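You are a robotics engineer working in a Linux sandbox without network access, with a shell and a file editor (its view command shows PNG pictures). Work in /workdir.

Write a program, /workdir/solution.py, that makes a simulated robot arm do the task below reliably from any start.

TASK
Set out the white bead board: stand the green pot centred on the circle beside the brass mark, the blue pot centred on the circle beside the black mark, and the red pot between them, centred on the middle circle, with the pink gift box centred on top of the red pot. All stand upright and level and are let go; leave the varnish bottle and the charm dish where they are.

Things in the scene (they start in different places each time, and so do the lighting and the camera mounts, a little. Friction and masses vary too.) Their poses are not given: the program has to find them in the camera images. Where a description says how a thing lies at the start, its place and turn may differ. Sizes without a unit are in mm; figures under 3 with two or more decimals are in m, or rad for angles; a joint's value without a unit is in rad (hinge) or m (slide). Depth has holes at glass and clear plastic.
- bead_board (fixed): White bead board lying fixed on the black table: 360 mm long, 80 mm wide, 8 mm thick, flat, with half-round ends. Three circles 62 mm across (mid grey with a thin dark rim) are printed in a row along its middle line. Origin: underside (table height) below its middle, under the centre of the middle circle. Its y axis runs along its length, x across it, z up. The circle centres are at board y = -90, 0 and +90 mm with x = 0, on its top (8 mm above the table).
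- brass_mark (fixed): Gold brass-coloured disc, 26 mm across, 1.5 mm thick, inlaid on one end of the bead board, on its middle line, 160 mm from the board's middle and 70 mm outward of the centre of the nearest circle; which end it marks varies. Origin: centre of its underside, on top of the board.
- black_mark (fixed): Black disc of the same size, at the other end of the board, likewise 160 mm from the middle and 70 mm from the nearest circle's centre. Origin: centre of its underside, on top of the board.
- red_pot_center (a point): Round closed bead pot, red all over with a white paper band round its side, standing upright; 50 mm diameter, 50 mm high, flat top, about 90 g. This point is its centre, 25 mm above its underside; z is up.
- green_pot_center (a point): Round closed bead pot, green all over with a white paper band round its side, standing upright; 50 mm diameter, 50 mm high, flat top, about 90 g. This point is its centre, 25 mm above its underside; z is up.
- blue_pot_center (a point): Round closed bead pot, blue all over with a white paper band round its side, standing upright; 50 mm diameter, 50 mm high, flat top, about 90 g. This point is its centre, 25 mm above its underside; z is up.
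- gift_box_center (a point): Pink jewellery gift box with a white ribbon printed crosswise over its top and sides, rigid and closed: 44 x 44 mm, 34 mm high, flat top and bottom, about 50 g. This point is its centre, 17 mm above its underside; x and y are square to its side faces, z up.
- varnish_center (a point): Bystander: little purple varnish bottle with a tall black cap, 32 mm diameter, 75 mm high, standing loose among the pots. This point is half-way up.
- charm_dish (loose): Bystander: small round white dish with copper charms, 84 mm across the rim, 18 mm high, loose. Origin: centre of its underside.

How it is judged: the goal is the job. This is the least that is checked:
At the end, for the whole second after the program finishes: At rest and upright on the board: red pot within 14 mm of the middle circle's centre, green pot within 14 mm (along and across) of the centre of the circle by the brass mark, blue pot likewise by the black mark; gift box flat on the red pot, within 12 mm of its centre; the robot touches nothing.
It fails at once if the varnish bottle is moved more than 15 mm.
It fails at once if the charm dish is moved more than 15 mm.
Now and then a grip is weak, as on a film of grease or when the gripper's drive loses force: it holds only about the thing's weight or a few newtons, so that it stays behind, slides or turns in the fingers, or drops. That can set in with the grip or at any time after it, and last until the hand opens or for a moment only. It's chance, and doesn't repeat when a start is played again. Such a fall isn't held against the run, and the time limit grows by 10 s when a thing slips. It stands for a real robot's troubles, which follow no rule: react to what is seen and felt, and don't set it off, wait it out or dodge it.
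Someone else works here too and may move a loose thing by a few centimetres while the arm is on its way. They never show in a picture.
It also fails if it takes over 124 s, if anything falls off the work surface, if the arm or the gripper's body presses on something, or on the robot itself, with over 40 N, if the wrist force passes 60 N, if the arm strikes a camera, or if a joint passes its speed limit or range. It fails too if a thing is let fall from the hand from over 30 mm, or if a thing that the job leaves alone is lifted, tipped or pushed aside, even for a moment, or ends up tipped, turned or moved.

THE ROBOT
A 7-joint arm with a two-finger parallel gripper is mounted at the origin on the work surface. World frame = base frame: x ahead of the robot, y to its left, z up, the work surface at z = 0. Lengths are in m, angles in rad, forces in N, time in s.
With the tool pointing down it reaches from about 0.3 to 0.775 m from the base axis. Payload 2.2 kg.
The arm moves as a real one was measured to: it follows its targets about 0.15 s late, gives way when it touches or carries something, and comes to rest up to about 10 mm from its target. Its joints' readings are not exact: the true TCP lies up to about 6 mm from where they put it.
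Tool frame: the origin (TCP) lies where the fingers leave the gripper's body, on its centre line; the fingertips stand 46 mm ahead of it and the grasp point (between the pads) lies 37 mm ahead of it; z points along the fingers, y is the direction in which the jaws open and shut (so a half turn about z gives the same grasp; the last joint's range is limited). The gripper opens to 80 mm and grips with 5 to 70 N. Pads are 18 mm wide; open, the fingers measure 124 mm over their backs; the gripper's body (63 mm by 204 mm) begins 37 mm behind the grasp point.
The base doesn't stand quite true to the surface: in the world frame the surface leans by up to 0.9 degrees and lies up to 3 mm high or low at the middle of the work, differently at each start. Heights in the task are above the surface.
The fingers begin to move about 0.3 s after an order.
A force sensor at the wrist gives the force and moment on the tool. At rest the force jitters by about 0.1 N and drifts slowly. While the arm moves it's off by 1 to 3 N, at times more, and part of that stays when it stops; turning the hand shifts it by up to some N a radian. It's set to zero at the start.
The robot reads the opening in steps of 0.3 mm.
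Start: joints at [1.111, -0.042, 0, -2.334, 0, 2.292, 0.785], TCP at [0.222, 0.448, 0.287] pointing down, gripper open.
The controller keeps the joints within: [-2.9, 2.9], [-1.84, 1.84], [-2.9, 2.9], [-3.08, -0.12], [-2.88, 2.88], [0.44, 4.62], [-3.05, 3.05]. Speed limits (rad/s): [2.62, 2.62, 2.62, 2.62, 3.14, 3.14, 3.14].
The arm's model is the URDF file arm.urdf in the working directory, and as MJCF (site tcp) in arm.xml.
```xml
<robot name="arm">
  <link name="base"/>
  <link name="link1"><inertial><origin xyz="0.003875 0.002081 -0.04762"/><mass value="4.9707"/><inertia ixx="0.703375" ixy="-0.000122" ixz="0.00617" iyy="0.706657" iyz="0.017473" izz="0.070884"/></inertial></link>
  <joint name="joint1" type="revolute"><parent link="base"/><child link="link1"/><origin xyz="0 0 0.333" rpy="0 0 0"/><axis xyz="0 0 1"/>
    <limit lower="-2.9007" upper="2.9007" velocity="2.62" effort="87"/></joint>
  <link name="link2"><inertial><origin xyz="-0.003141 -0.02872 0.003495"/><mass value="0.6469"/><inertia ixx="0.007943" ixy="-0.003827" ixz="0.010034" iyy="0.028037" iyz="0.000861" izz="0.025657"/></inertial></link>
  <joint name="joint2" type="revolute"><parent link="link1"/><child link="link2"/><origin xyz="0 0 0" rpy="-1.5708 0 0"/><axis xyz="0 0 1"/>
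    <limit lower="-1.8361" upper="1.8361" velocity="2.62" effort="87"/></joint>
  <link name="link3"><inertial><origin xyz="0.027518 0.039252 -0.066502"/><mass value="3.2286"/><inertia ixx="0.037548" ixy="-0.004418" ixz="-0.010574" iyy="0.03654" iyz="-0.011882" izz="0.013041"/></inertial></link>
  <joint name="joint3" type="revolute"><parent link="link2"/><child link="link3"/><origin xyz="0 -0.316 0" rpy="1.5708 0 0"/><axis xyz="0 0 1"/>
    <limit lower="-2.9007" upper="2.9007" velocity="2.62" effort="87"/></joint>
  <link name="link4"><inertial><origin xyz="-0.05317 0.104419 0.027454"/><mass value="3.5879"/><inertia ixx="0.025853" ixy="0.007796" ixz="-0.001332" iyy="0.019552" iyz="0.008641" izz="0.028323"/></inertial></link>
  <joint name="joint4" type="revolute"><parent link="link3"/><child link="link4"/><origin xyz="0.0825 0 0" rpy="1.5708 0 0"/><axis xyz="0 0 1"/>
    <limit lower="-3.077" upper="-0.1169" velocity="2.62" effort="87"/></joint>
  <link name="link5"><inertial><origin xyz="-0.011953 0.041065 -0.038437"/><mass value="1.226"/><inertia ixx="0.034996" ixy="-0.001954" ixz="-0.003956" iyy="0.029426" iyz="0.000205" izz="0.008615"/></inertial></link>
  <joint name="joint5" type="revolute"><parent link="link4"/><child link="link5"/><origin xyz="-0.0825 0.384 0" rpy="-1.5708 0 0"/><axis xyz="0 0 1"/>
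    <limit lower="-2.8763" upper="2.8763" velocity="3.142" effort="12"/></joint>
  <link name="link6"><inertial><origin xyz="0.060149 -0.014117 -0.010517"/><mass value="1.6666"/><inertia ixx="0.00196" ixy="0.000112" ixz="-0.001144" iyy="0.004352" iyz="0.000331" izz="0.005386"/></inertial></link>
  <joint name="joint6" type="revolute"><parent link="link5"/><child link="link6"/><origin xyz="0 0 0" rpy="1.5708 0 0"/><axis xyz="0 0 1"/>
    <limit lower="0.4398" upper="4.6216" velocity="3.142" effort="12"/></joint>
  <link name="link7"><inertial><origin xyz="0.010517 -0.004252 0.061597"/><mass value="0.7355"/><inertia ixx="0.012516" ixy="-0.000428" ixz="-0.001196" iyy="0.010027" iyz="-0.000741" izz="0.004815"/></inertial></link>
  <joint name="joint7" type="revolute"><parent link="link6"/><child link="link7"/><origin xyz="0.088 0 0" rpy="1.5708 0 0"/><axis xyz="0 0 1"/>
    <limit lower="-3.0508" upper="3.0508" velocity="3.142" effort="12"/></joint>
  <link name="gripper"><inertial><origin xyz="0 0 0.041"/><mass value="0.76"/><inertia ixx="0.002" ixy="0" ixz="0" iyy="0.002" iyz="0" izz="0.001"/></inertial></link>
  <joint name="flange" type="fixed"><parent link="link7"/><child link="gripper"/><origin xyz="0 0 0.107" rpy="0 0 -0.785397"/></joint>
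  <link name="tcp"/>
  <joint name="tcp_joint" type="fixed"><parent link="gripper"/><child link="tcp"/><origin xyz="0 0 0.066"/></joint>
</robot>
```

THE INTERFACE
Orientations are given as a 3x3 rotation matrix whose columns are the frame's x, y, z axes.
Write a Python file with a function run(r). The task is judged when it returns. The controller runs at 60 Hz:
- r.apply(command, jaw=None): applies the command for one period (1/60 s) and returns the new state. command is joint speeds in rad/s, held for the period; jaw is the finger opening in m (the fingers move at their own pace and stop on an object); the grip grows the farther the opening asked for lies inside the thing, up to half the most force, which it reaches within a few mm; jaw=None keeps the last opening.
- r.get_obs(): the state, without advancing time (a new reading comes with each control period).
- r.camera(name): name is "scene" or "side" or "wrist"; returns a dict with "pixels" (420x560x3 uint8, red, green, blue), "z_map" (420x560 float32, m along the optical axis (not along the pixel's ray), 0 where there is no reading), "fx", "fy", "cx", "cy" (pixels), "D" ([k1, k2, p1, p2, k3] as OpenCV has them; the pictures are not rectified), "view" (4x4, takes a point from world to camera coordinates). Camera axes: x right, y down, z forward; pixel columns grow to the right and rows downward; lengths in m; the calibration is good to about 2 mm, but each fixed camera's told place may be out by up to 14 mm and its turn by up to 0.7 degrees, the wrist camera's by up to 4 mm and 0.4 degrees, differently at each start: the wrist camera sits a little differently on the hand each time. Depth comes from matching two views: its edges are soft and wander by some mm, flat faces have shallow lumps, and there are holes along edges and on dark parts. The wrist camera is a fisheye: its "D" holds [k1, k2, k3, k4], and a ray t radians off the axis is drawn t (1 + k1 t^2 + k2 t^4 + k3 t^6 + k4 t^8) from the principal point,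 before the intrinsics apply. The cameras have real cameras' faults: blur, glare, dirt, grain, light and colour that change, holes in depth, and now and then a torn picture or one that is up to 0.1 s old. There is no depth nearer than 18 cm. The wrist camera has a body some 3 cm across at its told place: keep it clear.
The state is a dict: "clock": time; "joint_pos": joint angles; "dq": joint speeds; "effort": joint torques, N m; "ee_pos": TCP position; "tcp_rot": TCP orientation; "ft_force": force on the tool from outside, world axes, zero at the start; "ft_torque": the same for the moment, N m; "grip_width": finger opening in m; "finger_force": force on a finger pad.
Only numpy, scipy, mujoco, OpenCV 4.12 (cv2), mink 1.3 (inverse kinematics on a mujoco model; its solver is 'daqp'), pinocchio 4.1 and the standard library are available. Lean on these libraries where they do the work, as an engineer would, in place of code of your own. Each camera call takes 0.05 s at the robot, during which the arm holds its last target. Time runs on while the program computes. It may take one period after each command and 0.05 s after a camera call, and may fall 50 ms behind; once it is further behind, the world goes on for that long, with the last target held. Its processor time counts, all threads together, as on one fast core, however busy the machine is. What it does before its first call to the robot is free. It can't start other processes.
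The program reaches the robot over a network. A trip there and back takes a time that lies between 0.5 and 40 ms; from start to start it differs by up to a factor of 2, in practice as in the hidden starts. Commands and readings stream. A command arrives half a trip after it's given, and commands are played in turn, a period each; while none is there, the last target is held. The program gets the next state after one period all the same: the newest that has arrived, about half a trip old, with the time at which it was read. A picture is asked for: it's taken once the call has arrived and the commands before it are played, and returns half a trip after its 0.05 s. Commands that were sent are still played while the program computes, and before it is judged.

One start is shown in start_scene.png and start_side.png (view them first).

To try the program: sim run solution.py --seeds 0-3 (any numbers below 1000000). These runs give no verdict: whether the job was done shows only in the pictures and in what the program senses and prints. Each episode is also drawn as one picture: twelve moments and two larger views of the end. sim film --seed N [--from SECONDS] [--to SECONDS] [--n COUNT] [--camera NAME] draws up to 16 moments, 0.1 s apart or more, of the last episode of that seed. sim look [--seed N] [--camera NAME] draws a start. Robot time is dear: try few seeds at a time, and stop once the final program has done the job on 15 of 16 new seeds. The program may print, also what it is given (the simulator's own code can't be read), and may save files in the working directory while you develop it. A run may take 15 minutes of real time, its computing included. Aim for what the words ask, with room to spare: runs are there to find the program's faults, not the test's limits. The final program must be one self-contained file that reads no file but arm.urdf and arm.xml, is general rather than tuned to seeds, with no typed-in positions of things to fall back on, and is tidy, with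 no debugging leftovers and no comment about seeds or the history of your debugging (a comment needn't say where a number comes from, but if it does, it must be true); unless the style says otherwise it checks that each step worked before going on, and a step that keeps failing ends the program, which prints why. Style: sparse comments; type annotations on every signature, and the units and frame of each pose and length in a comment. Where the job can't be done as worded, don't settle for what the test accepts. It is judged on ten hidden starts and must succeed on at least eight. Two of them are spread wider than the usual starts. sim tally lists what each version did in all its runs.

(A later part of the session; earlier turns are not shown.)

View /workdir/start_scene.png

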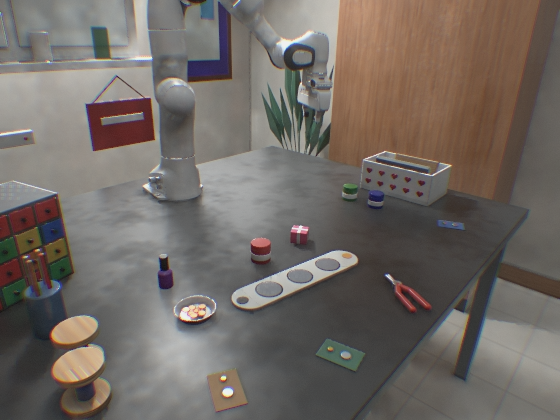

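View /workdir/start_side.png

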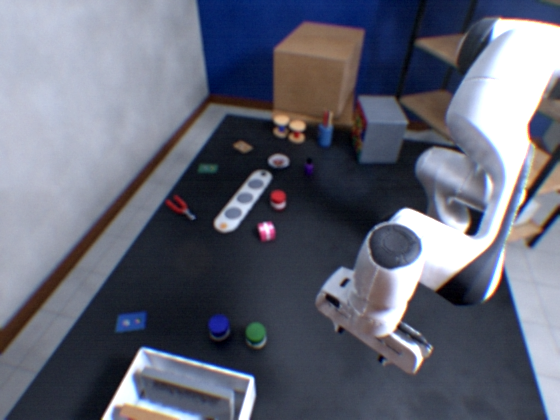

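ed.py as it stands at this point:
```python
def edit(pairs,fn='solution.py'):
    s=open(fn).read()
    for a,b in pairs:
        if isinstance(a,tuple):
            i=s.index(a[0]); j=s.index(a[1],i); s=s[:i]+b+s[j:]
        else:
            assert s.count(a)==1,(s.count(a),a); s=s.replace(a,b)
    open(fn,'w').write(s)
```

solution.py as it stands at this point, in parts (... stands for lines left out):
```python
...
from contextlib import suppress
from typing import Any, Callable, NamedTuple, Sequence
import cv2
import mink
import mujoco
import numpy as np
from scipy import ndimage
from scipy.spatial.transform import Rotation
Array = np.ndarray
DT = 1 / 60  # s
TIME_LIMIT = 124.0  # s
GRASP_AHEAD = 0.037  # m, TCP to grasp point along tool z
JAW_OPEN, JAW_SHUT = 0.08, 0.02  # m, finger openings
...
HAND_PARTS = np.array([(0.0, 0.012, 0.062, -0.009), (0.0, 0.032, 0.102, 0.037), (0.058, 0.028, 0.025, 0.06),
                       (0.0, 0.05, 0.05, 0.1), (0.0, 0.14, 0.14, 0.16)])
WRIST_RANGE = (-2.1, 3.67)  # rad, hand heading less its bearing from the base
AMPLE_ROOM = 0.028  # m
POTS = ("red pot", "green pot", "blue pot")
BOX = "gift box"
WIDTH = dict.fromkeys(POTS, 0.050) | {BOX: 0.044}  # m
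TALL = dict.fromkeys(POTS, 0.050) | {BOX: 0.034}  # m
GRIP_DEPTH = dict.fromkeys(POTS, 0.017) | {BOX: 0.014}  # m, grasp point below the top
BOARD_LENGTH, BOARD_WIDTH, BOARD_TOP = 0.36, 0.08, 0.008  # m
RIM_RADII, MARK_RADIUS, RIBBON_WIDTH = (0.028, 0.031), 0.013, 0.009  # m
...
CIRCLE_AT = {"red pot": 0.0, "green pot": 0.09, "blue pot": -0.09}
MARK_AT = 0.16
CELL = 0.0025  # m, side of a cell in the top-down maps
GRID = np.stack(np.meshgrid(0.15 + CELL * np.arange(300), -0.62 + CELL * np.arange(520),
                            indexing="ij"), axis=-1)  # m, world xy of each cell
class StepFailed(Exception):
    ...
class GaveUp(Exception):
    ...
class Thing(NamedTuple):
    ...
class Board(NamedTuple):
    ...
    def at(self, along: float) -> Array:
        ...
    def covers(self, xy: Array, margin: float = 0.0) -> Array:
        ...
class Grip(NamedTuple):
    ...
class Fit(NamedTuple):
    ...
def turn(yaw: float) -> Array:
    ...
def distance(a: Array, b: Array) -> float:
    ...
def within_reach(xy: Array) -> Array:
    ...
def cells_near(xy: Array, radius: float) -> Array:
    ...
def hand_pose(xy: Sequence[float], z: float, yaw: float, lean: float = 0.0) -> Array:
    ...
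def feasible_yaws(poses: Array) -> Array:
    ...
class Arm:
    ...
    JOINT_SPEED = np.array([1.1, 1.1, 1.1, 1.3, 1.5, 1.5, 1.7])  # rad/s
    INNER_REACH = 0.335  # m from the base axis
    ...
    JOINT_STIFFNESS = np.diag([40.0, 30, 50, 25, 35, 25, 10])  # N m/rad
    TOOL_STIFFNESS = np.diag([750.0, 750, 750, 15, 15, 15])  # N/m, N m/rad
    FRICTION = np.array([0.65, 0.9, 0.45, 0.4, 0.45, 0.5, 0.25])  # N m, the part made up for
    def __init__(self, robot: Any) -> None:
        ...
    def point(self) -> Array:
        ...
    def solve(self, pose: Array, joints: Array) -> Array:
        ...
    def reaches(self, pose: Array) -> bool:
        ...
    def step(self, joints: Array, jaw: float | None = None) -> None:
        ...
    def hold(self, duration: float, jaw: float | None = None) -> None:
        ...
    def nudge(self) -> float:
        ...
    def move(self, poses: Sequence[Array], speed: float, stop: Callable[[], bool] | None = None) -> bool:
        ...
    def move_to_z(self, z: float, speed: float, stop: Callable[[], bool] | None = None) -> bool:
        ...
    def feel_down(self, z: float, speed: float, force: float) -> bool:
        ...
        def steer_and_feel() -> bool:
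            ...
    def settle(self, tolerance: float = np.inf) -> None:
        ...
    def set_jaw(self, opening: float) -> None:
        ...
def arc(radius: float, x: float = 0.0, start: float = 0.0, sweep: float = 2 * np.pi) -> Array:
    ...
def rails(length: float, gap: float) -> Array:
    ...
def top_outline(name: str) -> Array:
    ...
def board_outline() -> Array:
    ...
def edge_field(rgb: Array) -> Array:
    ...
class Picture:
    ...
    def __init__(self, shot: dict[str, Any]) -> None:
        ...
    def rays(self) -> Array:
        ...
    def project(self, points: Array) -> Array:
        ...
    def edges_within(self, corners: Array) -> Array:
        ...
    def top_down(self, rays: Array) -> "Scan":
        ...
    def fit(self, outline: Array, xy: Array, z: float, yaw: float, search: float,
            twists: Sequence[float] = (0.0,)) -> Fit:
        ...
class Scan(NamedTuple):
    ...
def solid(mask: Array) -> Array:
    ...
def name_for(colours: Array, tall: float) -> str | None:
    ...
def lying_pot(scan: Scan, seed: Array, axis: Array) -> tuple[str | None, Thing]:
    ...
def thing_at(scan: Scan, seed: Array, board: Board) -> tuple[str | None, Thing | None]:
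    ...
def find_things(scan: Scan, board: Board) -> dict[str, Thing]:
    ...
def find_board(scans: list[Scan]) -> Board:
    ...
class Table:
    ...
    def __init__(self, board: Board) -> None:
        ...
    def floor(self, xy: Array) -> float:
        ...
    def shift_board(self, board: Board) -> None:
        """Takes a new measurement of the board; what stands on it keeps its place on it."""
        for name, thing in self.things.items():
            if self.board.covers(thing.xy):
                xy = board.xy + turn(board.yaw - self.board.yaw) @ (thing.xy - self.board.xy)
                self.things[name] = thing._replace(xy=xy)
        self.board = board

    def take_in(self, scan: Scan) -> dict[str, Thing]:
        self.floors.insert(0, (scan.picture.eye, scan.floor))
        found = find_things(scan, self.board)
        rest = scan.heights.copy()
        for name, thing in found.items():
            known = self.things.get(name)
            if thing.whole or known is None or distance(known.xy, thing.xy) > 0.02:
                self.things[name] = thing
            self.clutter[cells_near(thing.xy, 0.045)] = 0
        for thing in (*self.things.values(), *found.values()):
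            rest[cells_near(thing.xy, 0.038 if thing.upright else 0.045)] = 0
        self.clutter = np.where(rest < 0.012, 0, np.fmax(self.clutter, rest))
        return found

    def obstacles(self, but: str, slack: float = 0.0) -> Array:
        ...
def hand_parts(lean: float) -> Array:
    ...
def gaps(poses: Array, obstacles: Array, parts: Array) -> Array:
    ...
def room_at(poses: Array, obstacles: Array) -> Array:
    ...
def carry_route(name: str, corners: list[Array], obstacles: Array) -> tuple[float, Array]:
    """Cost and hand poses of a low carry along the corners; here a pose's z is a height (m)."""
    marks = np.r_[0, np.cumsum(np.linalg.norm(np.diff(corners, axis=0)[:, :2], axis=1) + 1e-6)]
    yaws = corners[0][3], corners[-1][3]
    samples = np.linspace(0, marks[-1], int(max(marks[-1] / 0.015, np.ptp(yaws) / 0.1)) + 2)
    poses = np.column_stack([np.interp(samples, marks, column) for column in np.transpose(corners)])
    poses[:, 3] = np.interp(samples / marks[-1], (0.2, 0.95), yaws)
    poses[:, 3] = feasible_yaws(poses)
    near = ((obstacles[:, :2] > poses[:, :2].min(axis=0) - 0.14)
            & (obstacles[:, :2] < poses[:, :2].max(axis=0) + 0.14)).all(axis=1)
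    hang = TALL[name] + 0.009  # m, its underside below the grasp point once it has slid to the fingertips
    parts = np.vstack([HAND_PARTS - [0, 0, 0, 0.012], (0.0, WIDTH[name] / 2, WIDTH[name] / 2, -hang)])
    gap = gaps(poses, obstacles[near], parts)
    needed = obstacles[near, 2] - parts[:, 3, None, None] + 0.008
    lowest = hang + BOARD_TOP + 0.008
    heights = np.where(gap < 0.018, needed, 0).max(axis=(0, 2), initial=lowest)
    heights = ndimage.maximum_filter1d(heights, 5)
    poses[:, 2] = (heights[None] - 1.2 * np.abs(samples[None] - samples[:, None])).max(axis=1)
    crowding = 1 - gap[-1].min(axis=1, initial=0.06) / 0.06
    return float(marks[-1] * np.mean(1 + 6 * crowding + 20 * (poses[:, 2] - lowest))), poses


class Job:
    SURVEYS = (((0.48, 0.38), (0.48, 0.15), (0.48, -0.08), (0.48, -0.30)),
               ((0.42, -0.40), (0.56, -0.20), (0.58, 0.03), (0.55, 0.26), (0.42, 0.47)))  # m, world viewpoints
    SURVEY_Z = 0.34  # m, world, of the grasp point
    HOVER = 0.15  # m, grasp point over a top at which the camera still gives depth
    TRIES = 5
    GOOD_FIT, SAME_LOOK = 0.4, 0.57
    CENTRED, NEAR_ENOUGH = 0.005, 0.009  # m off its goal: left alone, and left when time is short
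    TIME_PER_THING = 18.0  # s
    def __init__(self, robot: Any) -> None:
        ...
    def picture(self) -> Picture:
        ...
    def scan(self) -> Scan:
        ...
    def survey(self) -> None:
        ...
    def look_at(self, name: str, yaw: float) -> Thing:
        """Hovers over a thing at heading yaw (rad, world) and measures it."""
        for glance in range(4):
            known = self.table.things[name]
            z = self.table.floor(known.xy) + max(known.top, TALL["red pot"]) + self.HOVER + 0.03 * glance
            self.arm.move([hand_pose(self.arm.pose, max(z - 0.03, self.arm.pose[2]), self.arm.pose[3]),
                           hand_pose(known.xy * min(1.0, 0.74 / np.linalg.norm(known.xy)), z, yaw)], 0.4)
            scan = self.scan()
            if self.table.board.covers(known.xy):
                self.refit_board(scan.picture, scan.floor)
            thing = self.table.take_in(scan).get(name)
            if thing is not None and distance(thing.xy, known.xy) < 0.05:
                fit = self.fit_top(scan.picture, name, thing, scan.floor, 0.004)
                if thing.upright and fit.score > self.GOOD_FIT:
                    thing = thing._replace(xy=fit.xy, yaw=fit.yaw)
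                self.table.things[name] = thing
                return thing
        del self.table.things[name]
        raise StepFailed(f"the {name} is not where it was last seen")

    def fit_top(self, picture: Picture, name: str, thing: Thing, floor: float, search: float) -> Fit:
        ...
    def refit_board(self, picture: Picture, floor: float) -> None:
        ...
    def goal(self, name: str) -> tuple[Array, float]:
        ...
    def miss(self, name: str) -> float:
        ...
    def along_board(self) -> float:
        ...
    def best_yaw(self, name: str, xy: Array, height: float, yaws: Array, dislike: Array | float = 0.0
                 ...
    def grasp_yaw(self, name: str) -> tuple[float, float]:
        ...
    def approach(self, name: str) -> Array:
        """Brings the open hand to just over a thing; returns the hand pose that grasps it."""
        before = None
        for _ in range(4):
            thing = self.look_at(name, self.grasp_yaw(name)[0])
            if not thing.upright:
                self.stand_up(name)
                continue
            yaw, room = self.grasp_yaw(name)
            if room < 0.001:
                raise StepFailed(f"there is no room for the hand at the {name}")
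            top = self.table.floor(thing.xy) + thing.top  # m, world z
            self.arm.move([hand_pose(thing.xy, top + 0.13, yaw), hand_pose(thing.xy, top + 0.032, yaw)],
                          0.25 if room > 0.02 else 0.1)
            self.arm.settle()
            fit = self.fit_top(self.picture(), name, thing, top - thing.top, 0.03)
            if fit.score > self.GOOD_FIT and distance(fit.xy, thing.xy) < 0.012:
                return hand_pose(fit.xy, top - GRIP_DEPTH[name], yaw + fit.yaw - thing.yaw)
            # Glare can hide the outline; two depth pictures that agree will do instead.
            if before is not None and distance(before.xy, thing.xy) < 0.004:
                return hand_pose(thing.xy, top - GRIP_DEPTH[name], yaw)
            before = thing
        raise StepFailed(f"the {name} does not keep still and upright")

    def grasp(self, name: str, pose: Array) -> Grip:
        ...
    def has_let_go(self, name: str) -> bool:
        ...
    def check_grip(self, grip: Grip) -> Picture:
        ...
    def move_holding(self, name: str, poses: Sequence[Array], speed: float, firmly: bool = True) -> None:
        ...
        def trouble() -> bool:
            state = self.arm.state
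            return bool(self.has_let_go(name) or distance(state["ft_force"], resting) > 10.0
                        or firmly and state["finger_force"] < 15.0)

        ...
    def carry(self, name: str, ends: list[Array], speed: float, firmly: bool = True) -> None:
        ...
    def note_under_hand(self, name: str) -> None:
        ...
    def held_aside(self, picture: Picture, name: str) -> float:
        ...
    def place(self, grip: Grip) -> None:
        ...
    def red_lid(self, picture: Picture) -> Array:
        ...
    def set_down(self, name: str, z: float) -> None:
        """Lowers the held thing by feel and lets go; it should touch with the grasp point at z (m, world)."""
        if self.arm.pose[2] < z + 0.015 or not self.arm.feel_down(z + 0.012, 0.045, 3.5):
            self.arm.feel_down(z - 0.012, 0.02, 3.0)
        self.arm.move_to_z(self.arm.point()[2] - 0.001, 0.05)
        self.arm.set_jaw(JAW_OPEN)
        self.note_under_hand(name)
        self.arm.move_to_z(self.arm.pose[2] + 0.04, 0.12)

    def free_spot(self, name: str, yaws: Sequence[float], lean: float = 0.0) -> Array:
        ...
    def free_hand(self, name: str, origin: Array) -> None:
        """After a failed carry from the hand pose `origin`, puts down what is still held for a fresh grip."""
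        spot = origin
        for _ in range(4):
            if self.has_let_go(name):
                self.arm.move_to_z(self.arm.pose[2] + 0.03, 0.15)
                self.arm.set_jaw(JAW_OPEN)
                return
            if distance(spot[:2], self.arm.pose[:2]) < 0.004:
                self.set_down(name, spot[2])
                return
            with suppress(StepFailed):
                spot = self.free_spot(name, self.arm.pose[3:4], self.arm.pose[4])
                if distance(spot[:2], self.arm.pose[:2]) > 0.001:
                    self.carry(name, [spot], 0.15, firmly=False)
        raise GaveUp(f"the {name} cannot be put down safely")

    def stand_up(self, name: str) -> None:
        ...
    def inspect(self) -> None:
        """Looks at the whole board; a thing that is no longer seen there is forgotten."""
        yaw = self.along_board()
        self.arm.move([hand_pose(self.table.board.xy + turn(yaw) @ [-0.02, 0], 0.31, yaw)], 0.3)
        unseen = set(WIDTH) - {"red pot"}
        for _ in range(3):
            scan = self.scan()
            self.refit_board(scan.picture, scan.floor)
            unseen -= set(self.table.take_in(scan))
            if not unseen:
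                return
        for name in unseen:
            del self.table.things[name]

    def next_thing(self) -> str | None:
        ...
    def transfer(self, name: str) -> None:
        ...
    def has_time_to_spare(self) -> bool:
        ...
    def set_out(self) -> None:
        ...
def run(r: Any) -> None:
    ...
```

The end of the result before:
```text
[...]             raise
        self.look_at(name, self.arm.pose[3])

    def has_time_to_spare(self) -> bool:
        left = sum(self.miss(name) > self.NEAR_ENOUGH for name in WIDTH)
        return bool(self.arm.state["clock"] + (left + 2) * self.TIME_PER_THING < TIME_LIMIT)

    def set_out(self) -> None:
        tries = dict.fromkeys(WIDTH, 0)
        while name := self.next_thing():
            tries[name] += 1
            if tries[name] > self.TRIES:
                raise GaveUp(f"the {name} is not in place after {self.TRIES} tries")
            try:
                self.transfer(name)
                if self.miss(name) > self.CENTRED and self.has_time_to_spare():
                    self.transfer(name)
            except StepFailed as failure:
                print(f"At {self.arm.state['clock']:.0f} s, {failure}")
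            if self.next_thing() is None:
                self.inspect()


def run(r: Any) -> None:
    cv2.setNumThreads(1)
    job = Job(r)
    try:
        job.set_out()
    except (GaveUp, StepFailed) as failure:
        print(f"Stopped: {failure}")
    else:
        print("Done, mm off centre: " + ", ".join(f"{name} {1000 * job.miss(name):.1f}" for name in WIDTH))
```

```bash
cd /workdir; python3 - <<'E'
from ed import edit
edit([
("    def take_in(self, scan: Scan) -> dict[str, Thing]:\n",'''    def take_in(self, scan: Scan, board_refitted: bool = False) -> dict[str, Thing]:
        """Updates the maps. A small shift on the board counts only if this scan measured the board too."""
'''),
("            if thing.whole or known is None or","            exact = thing.whole and (board_refitted or not self.board.covers(thing.xy))\n            if exact or known is None or"),
('''            if self.table.board.covers(known.xy):
                self.refit_board(scan.picture, scan.floor)
            thing = self.table.take_in(scan).get(name)''','''            over_board = bool(self.table.board.covers(known.xy))
            if over_board:
                self.refit_board(scan.picture, scan.floor)
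            thing = self.table.take_in(scan, over_board).get(name)'''),
("set(self.table.take_in(scan))","set(self.table.take_in(scan, board_refitted=True))"),
("        self.arm.move([hand_pose(self.table.board.xy + turn(yaw) @ [-0.02, 0], 0.31, yaw)], 0.3)",
"""        self.arm.move([hand_pose(self.arm.pose, max(self.arm.pose[2], 0.2), self.arm.pose[3]),
                       hand_pose(self.table.board.xy + turn(yaw) @ [-0.02, 0], 0.31, yaw)], 0.3)"""),
('''        if self.arm.pose[2] < z + 0.015 or not self.arm.feel_down(z + 0.012, 0.045, 3.5):
            self.arm.feel_down(z - 0.012, 0.02, 3.0)
''','''        for _ in range(4):
            if self.arm.pose[2] < z + 0.015 or not self.arm.feel_down(z + 0.012, 0.045, 3.5):
                self.arm.feel_down(z - 0.012, 0.02, 3.0)
            if self.arm.point()[2] < z + 0.005:
                break
            # An early push is a touch only if it also holds the hand up.
            self.arm.hold(0.3)
            if self.arm.point()[2] > self.arm.pose[2] + 0.002:
                break
'''),
("resting) > 10.0","resting) > 12.0"),
("    GOOD_FIT, SAME_LOOK = 0.4, 0.57\n","    GOOD_FIT = 0.4  # least score of a believable outline\n    SAME_LOOK = 0.57  # least likeness of two pictures of a thing that has not shifted in the hand\n"),
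("CENTRED, NEAR_ENOUGH = 0.005, 0.009  # m off its goal: left alone, and left when time is short","CENTRED = 0.006  # m off its goal beyond which a thing is set again if there is time\n    NEAR_ENOUGH = 0.009  # m off its goal beyond which it is always set again"),
])
E
sim run solution.py --seeds 100-103
```

```text
seed 100: ran (69.33 s, 0.88 s of it while the program computed)
  peaks (forces smoothed over 0.04 s; joint_speed as a share of its limit): {'wrist_N': 3.89, 'joint_speed': 0.51}
  printed:
    Done, mm off centre: red pot 1.8, green pot 0.8, blue pot 5.1, gift box 1.9
seed 101: ran (71.16 s, 0.86 s of it while the program computed)
  peaks (forces smoothed over 0.04 s; joint_speed as a share of its limit): {'wrist_N': 4.77, 'joint_speed': 0.46}
  printed:
    Done, mm off centre: red pot 5.8, green pot 3.3, blue pot 2.8, gift box 0.6
seed 102: ran (75.38 s, 0.88 s of it while the program computed)
  peaks (forces smoothed over 0.04 s; joint_speed as a share of its limit): {'wrist_N': 3.65, 'joint_speed': 0.54}; upsets: ['red_pot was moved 26 mm at 22.7 s']
  printed:
    Done, mm off centre: red pot 2.1, green pot 2.6, blue pot 3.8, gift box 2.8
seed 103: ran (68.51 s, 0.78 s of it while the program computed)
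  peaks (forces smoothed over 0.04 s; joint_speed as a share of its limit): {'wrist_N': 3.92, 'joint_speed': 0.49}; upsets: ['red_pot was moved 18 mm at 7.5 s']
  printed:
    Done, mm off centre: red pot 2.9, green pot 3.7, blue pot 1.3, gift box 1.0
seed 100 drawn, picture: /workdir/pics/film_22_100.png
seed 101 drawn, picture: /workdir/pics/film_22_101.png
seed 102 drawn, picture: /workdir/pics/film_22_102.png
seed 103 drawn, picture: /workdir/pics/film_22_103.png
4 run
```

```bash
cd /workdir; sim run solution.py --seeds 104-109 | grep -v drawn; cat > ends.py <<'E'
import cv2,glob,sys,os,numpy as np
ims=[]
for s in range(int(sys.argv[1]),int(sys.argv[2])+1):
    i=cv2.imread(max(glob.glob(f'pics/film_*_{s}.png'),key=os.path.getmtime))
    ims.append(cv2.putText(np.hstack([np.vstack([i[:225,:300],i[450:675,900:]]),i[675:1125,130:470]]),str(s),(310,40),0,.8,(0,255,255),2))
while len(ims)%3: ims.append(ims[0]*0)
cv2.imwrite('m.png',np.vstack([np.hstack(ims[i:i+3]) for i in range(0,len(ims),3)]))
E
python3 ends.py 100 109
```

View /workdir/m.png

```text
seed 104: ran (70.0 s, 0.82 s of it while the program computed)
  peaks (forces smoothed over 0.04 s; joint_speed as a share of its limit): {'wrist_N': 4.1, 'joint_speed': 0.54}
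  printed:
    Done, mm off centre: red pot 2.8, green pot 3.1, blue pot 2.1, gift box 1.7
seed 105: ran (72.4 s, 0.81 s of it while the program computed)
  peaks (forces smoothed over 0.04 s; joint_speed as a share of its limit): {'wrist_N': 3.58, 'joint_speed': 0.54}; upsets: ['red_pot was moved 29 mm at 7.5 s']
  printed:
    Done, mm off centre: red pot 4.2, green pot 5.0, blue pot 1.2, gift box 2.4
seed 106: ran (79.23 s, 0.86 s of it while the program computed)
  peaks (forces smoothed over 0.04 s; joint_speed as a share of its limit): {'wrist_N': 7.6, 'joint_speed': 0.46}
  printed:
    At 61 s, the gift box slipped or was knocked
    Done, mm off centre: red pot 4.9, green pot 4.0, blue pot 4.1, gift box 3.9
seed 107: ran (73.08 s, 0.81 s of it while the program computed)
  peaks (forces smoothed over 0.04 s; joint_speed as a share of its limit): {'wrist_N': 4.52, 'joint_speed': 0.53}
  printed:
    Done, mm off centre: red pot 3.0, green pot 3.8, blue pot 5.2, gift box 1.1
seed 108: ran (73.28 s, 0.77 s of it while the program computed)
  peaks (forces smoothed over 0.04 s; joint_speed as a share of its limit): {'wrist_N': 5.46, 'joint_speed': 0.56}; upsets: ['red_pot was moved 27 mm at 38.0 s']
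  printed:
    Done, mm off centre: red pot 1.2, green pot 4.0, blue pot 5.3, gift box 2.6
seed 109: ran (100.52 s, 1.0 s of it while the program computed)
  peaks (forces smoothed over 0.04 s; joint_speed as a share of its limit): {'wrist_N': 5.0, 'joint_speed': 0.54}
  printed:
    At 65 s, the green pot slipped or was knocked
    Done, mm off centre: red pot 3.6, green pot 6.9, blue pot 2.4, gift box 2.2
6 run
```

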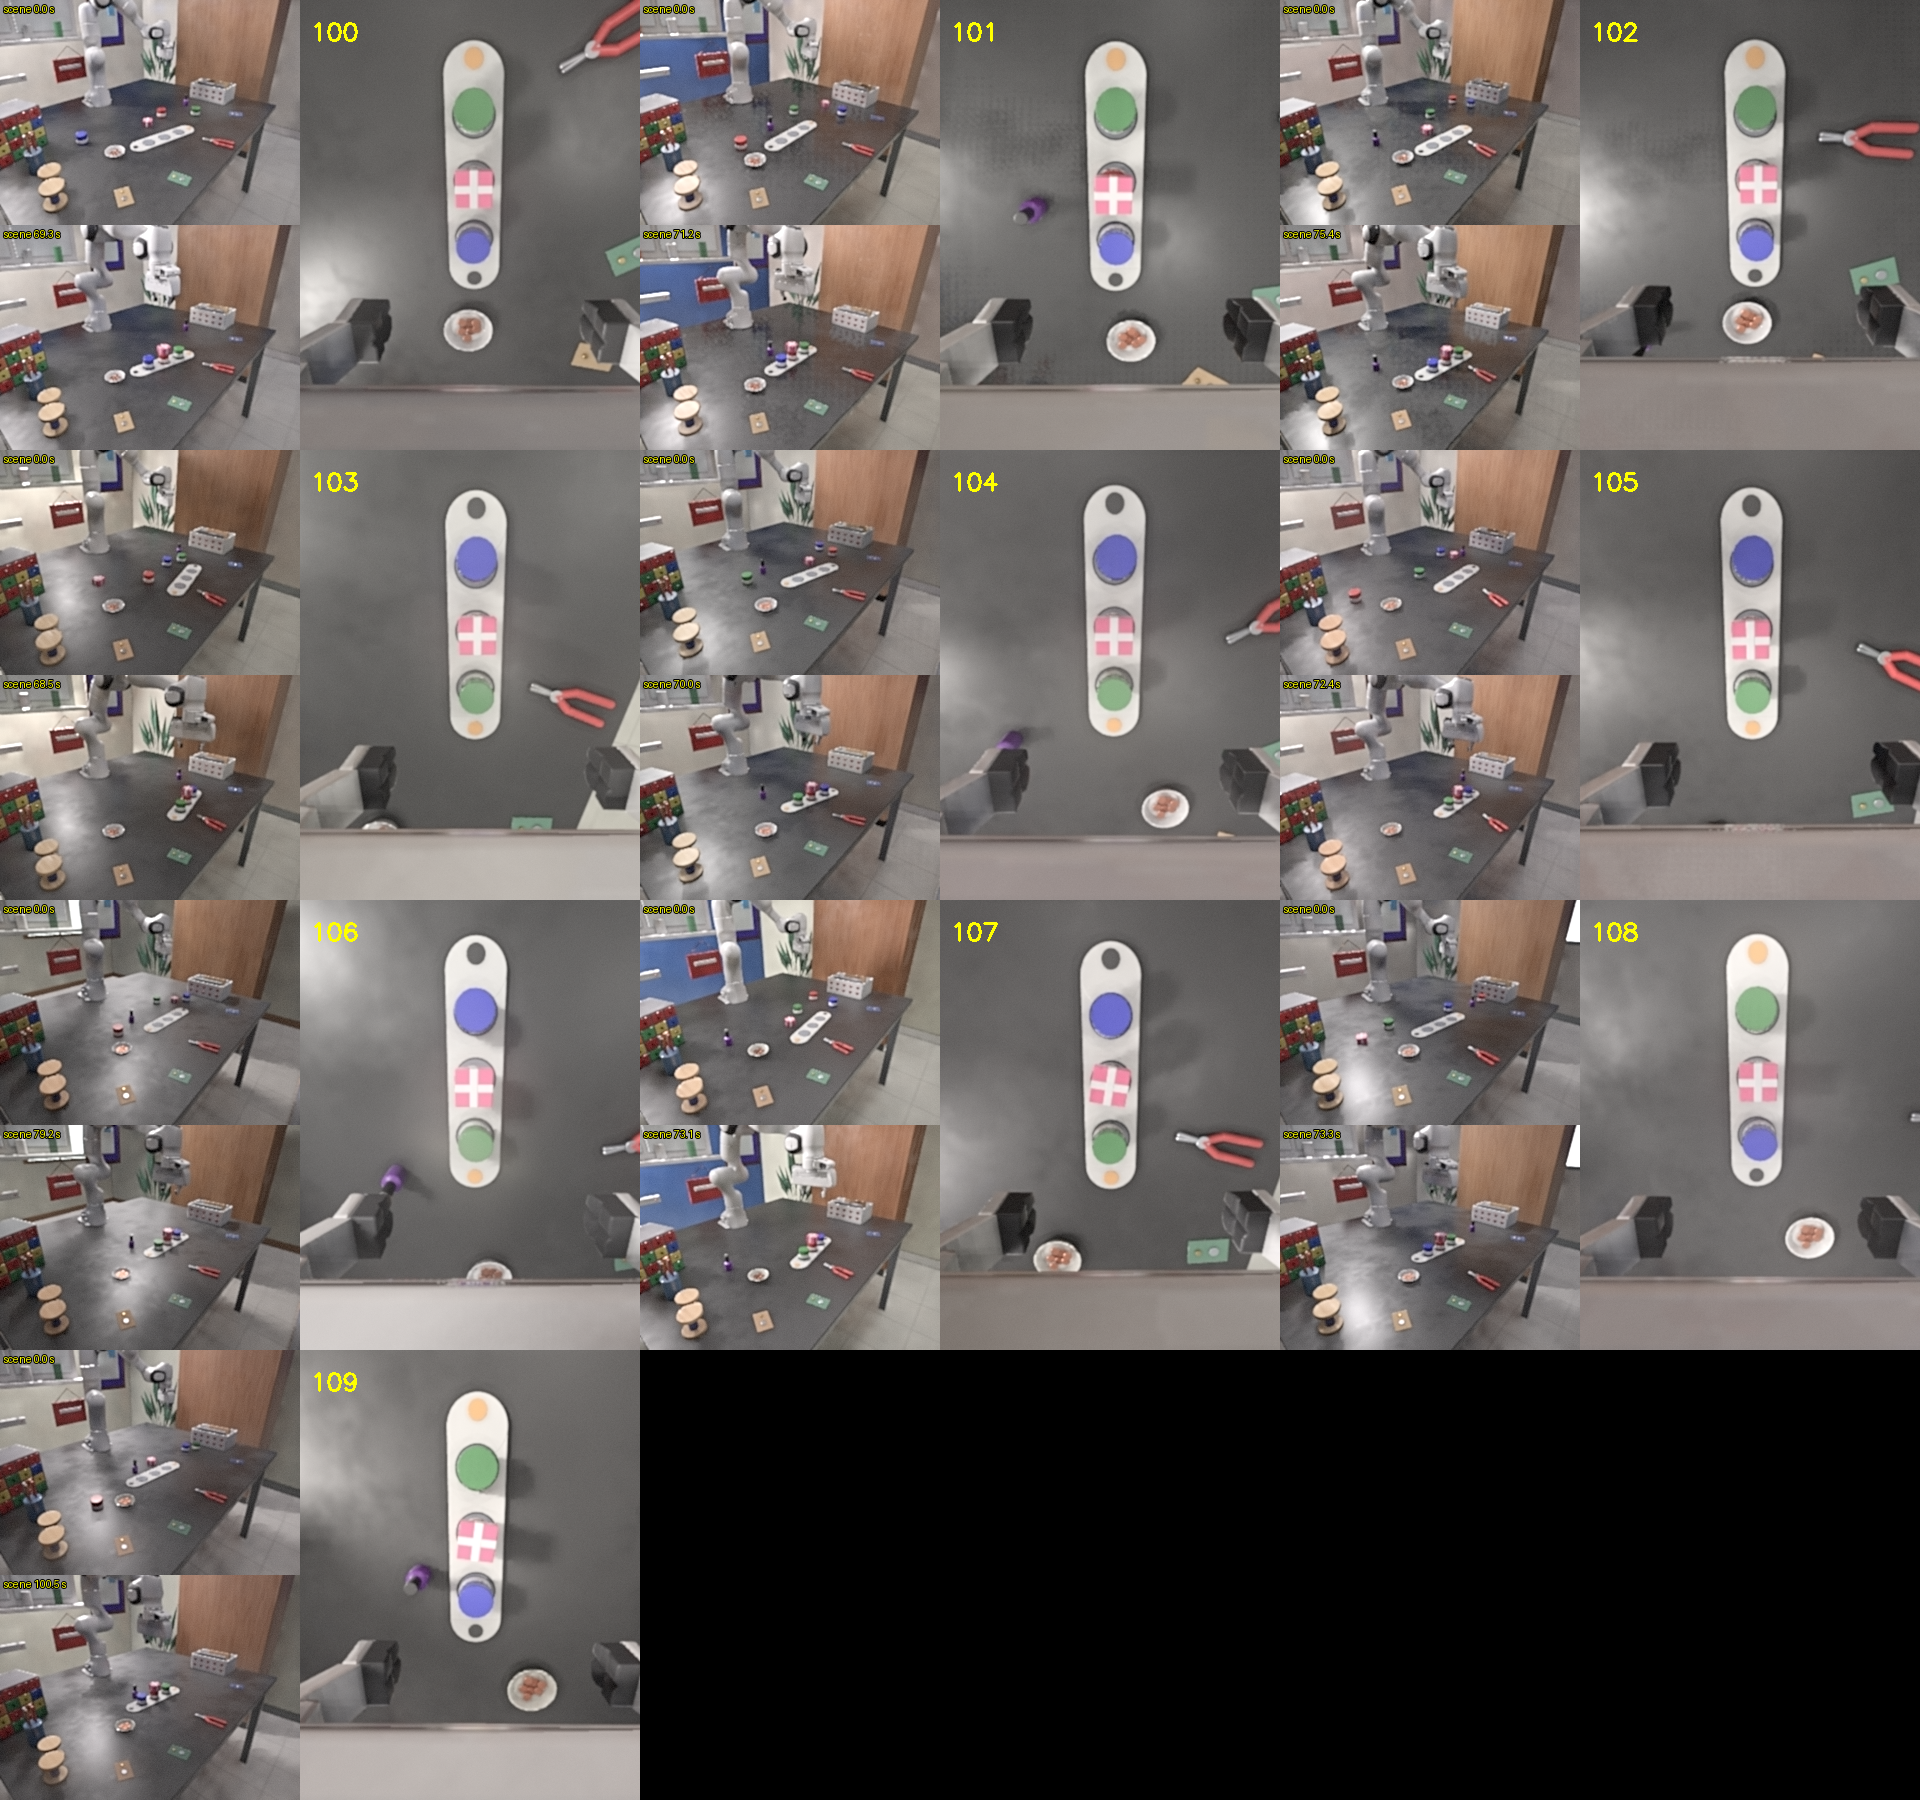

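```bash
cd /workdir; sim run solution.py --seeds 110-115 | grep -v drawn; python3 ends.py 110 115; sim tally; ls pics/*_109.png
```

View /workdir/m.png

```text
seed 110: ran (57.03 s, 0.68 s of it while the program computed)
  peaks (forces smoothed over 0.04 s; joint_speed as a share of its limit): {'wrist_N': 4.78, 'joint_speed': 0.46}
  printed:
    At 52 s, there is no room for the hand at the gift box
    At 53 s, there is no room for the hand at the gift box
    At 54 s, there is no room for the hand at the gift box
    At 55 s, there is no room for the hand at the gift box
    At 56 s, there is no room for the hand at the gift box
    Stopped: the gift box is not in place after 5 tries
seed 111: ran (70.88 s, 0.76 s of it while the program computed)
  peaks (forces smoothed over 0.04 s; joint_speed as a share of its limit): {'wrist_N': 3.44, 'joint_speed': 0.5}
  printed:
    Done, mm off centre: red pot 2.6, green pot 1.0, blue pot 2.3, gift box 3.3
seed 112: ran (70.93 s, 0.84 s of it while the program computed)
  peaks (forces smoothed over 0.04 s; joint_speed as a share of its limit): {'wrist_N': 3.76, 'joint_speed': 0.54}
  printed:
    Done, mm off centre: red pot 1.3, green pot 6.1, blue pot 0.7, gift box 2.0
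seed 113: ran (69.03 s, 0.84 s of it while the program computed)
  peaks (forces smoothed over 0.04 s; joint_speed as a share of its limit): {'wrist_N': 5.09, 'joint_speed': 0.46}
  printed:
    Done, mm off centre: red pot 3.3, green pot 2.3, blue pot 1.3, gift box 3.2
seed 114: ran (71.58 s, 0.8 s of it while the program computed)
  peaks (forces smoothed over 0.04 s; joint_speed as a share of its limit): {'wrist_N': 3.84, 'joint_speed': 0.54}
  printed:
    Done, mm off centre: red pot 5.0, green pot 3.6, blue pot 5.5, gift box 2.8
seed 115: ran (87.1 s, 0.75 s of it while the program computed)
  peaks (forces smoothed over 0.04 s; joint_speed as a share of its limit): {'wrist_N': 8.69, 'joint_speed': 0.49}
  printed:
    At 15 s, the red pot slipped or was knocked
    At 70 s, the gift box slipped or was knocked
    Done, mm off centre: red pot 2.8, green pot 3.2, blue pot 3.7, gift box 4.3
6 run
version 1, probe.py: 1 runs, on seeds 1; peak wrist force 1 N, highest fall 0 mm, largest shift of a thing to be left alone 0 mm
version 2, probe.py: 2 runs, on seeds 5-6; peak wrist force 35 N, highest fall 0 mm, largest shift of a thing to be left alone 0 mm
version 3, dev.py: 2 runs, on seeds 5-6; peak wrist force 7 N, highest fall 0 mm, largest shift of a thing to be left alone 0 mm
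version 4, dev.py: 4 runs, on seeds 10-13; peak wrist force 24 N, highest fall 3 mm, largest shift of a thing to be left alone 0 mm
version 5, dev.py: 5 runs, on seeds 10-11,14-16; peak wrist force 3 N, highest fall 0 mm, largest shift of a thing to be left alone 0 mm
version 6, dev.py: 1 runs, on seeds 11; peak wrist force 6 N, highest fall 0 mm, largest shift of a thing to be left alone 0 mm
version 7, dev.py: 1 runs, on seeds 10; peak wrist force 6 N, highest fall 0 mm, largest shift of a thing to be left alone 0 mm
version 8, dev.py: 1 runs, on seeds 17; peak wrist force 4 N, highest fall 1 mm, largest shift of a thing to be left alone 0 mm
version 9, dev.py: 1 runs, on seeds 17; peak wrist force 4 N, highest fall 1 mm, largest shift of a thing to be left alone 0 mm
version 10, solution.py as it stands: 16 runs, on seeds 100-115; peak wrist force 9 N, highest fall 0 mm, largest shift of a thing to be left alone 0 mm
pics/film_28_109.png
```

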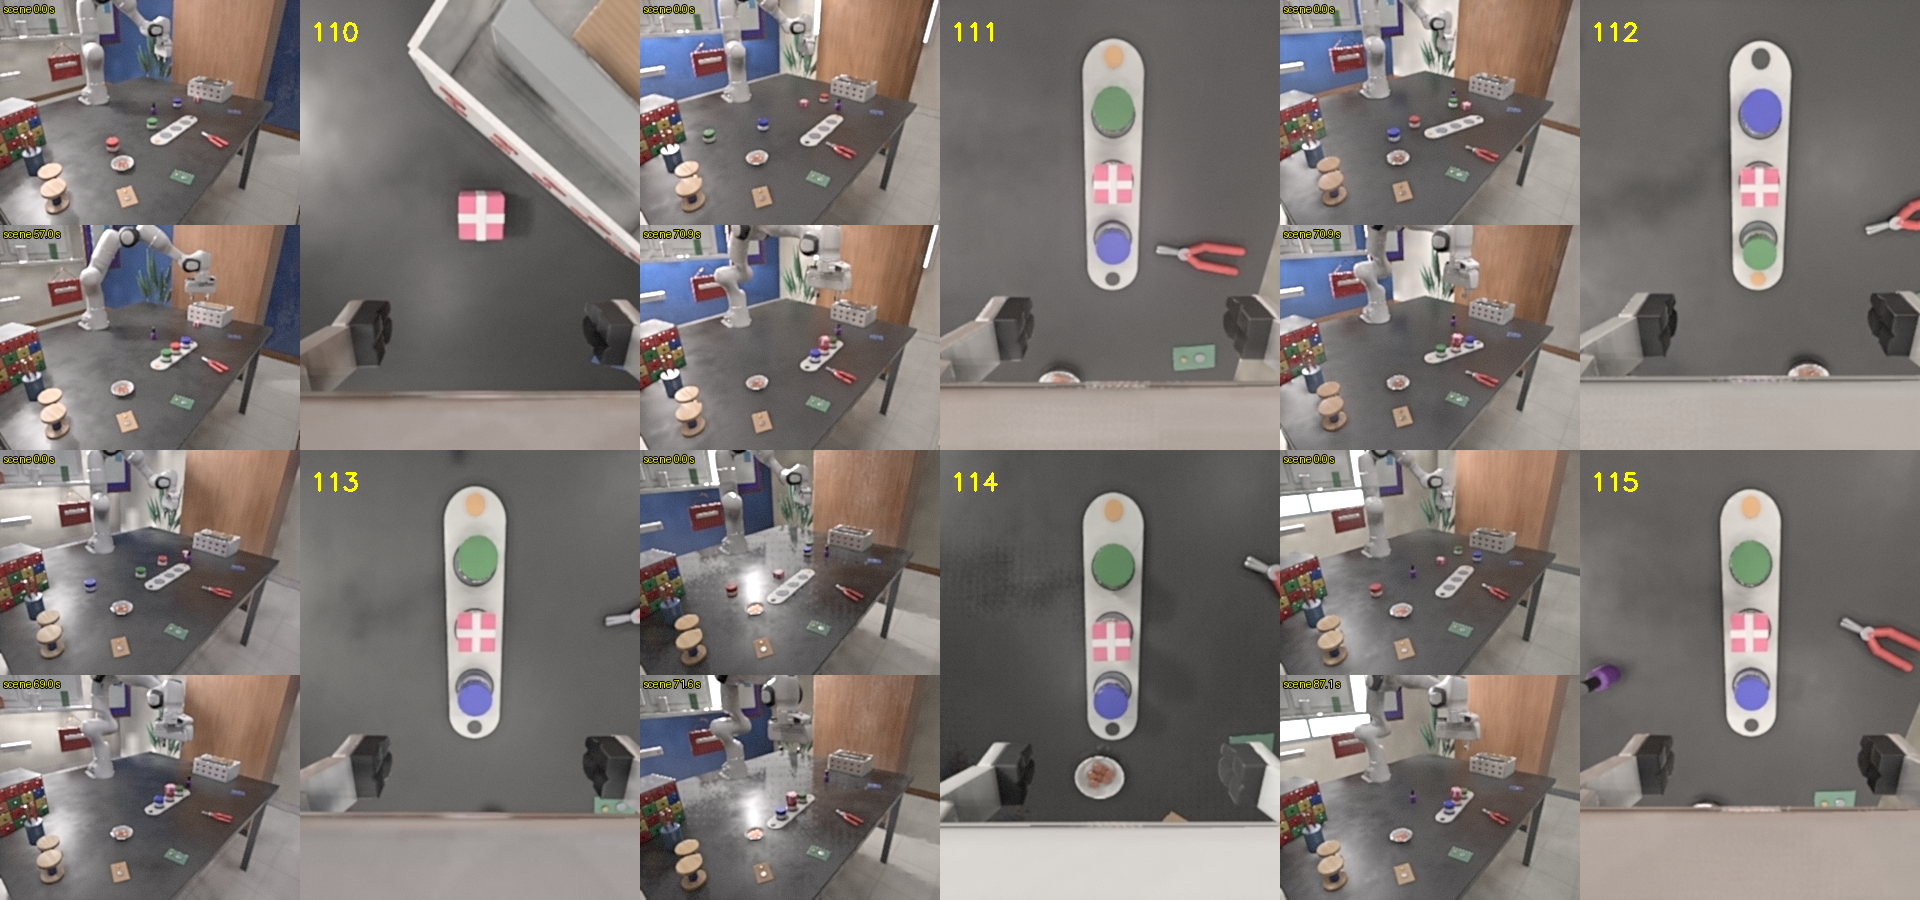

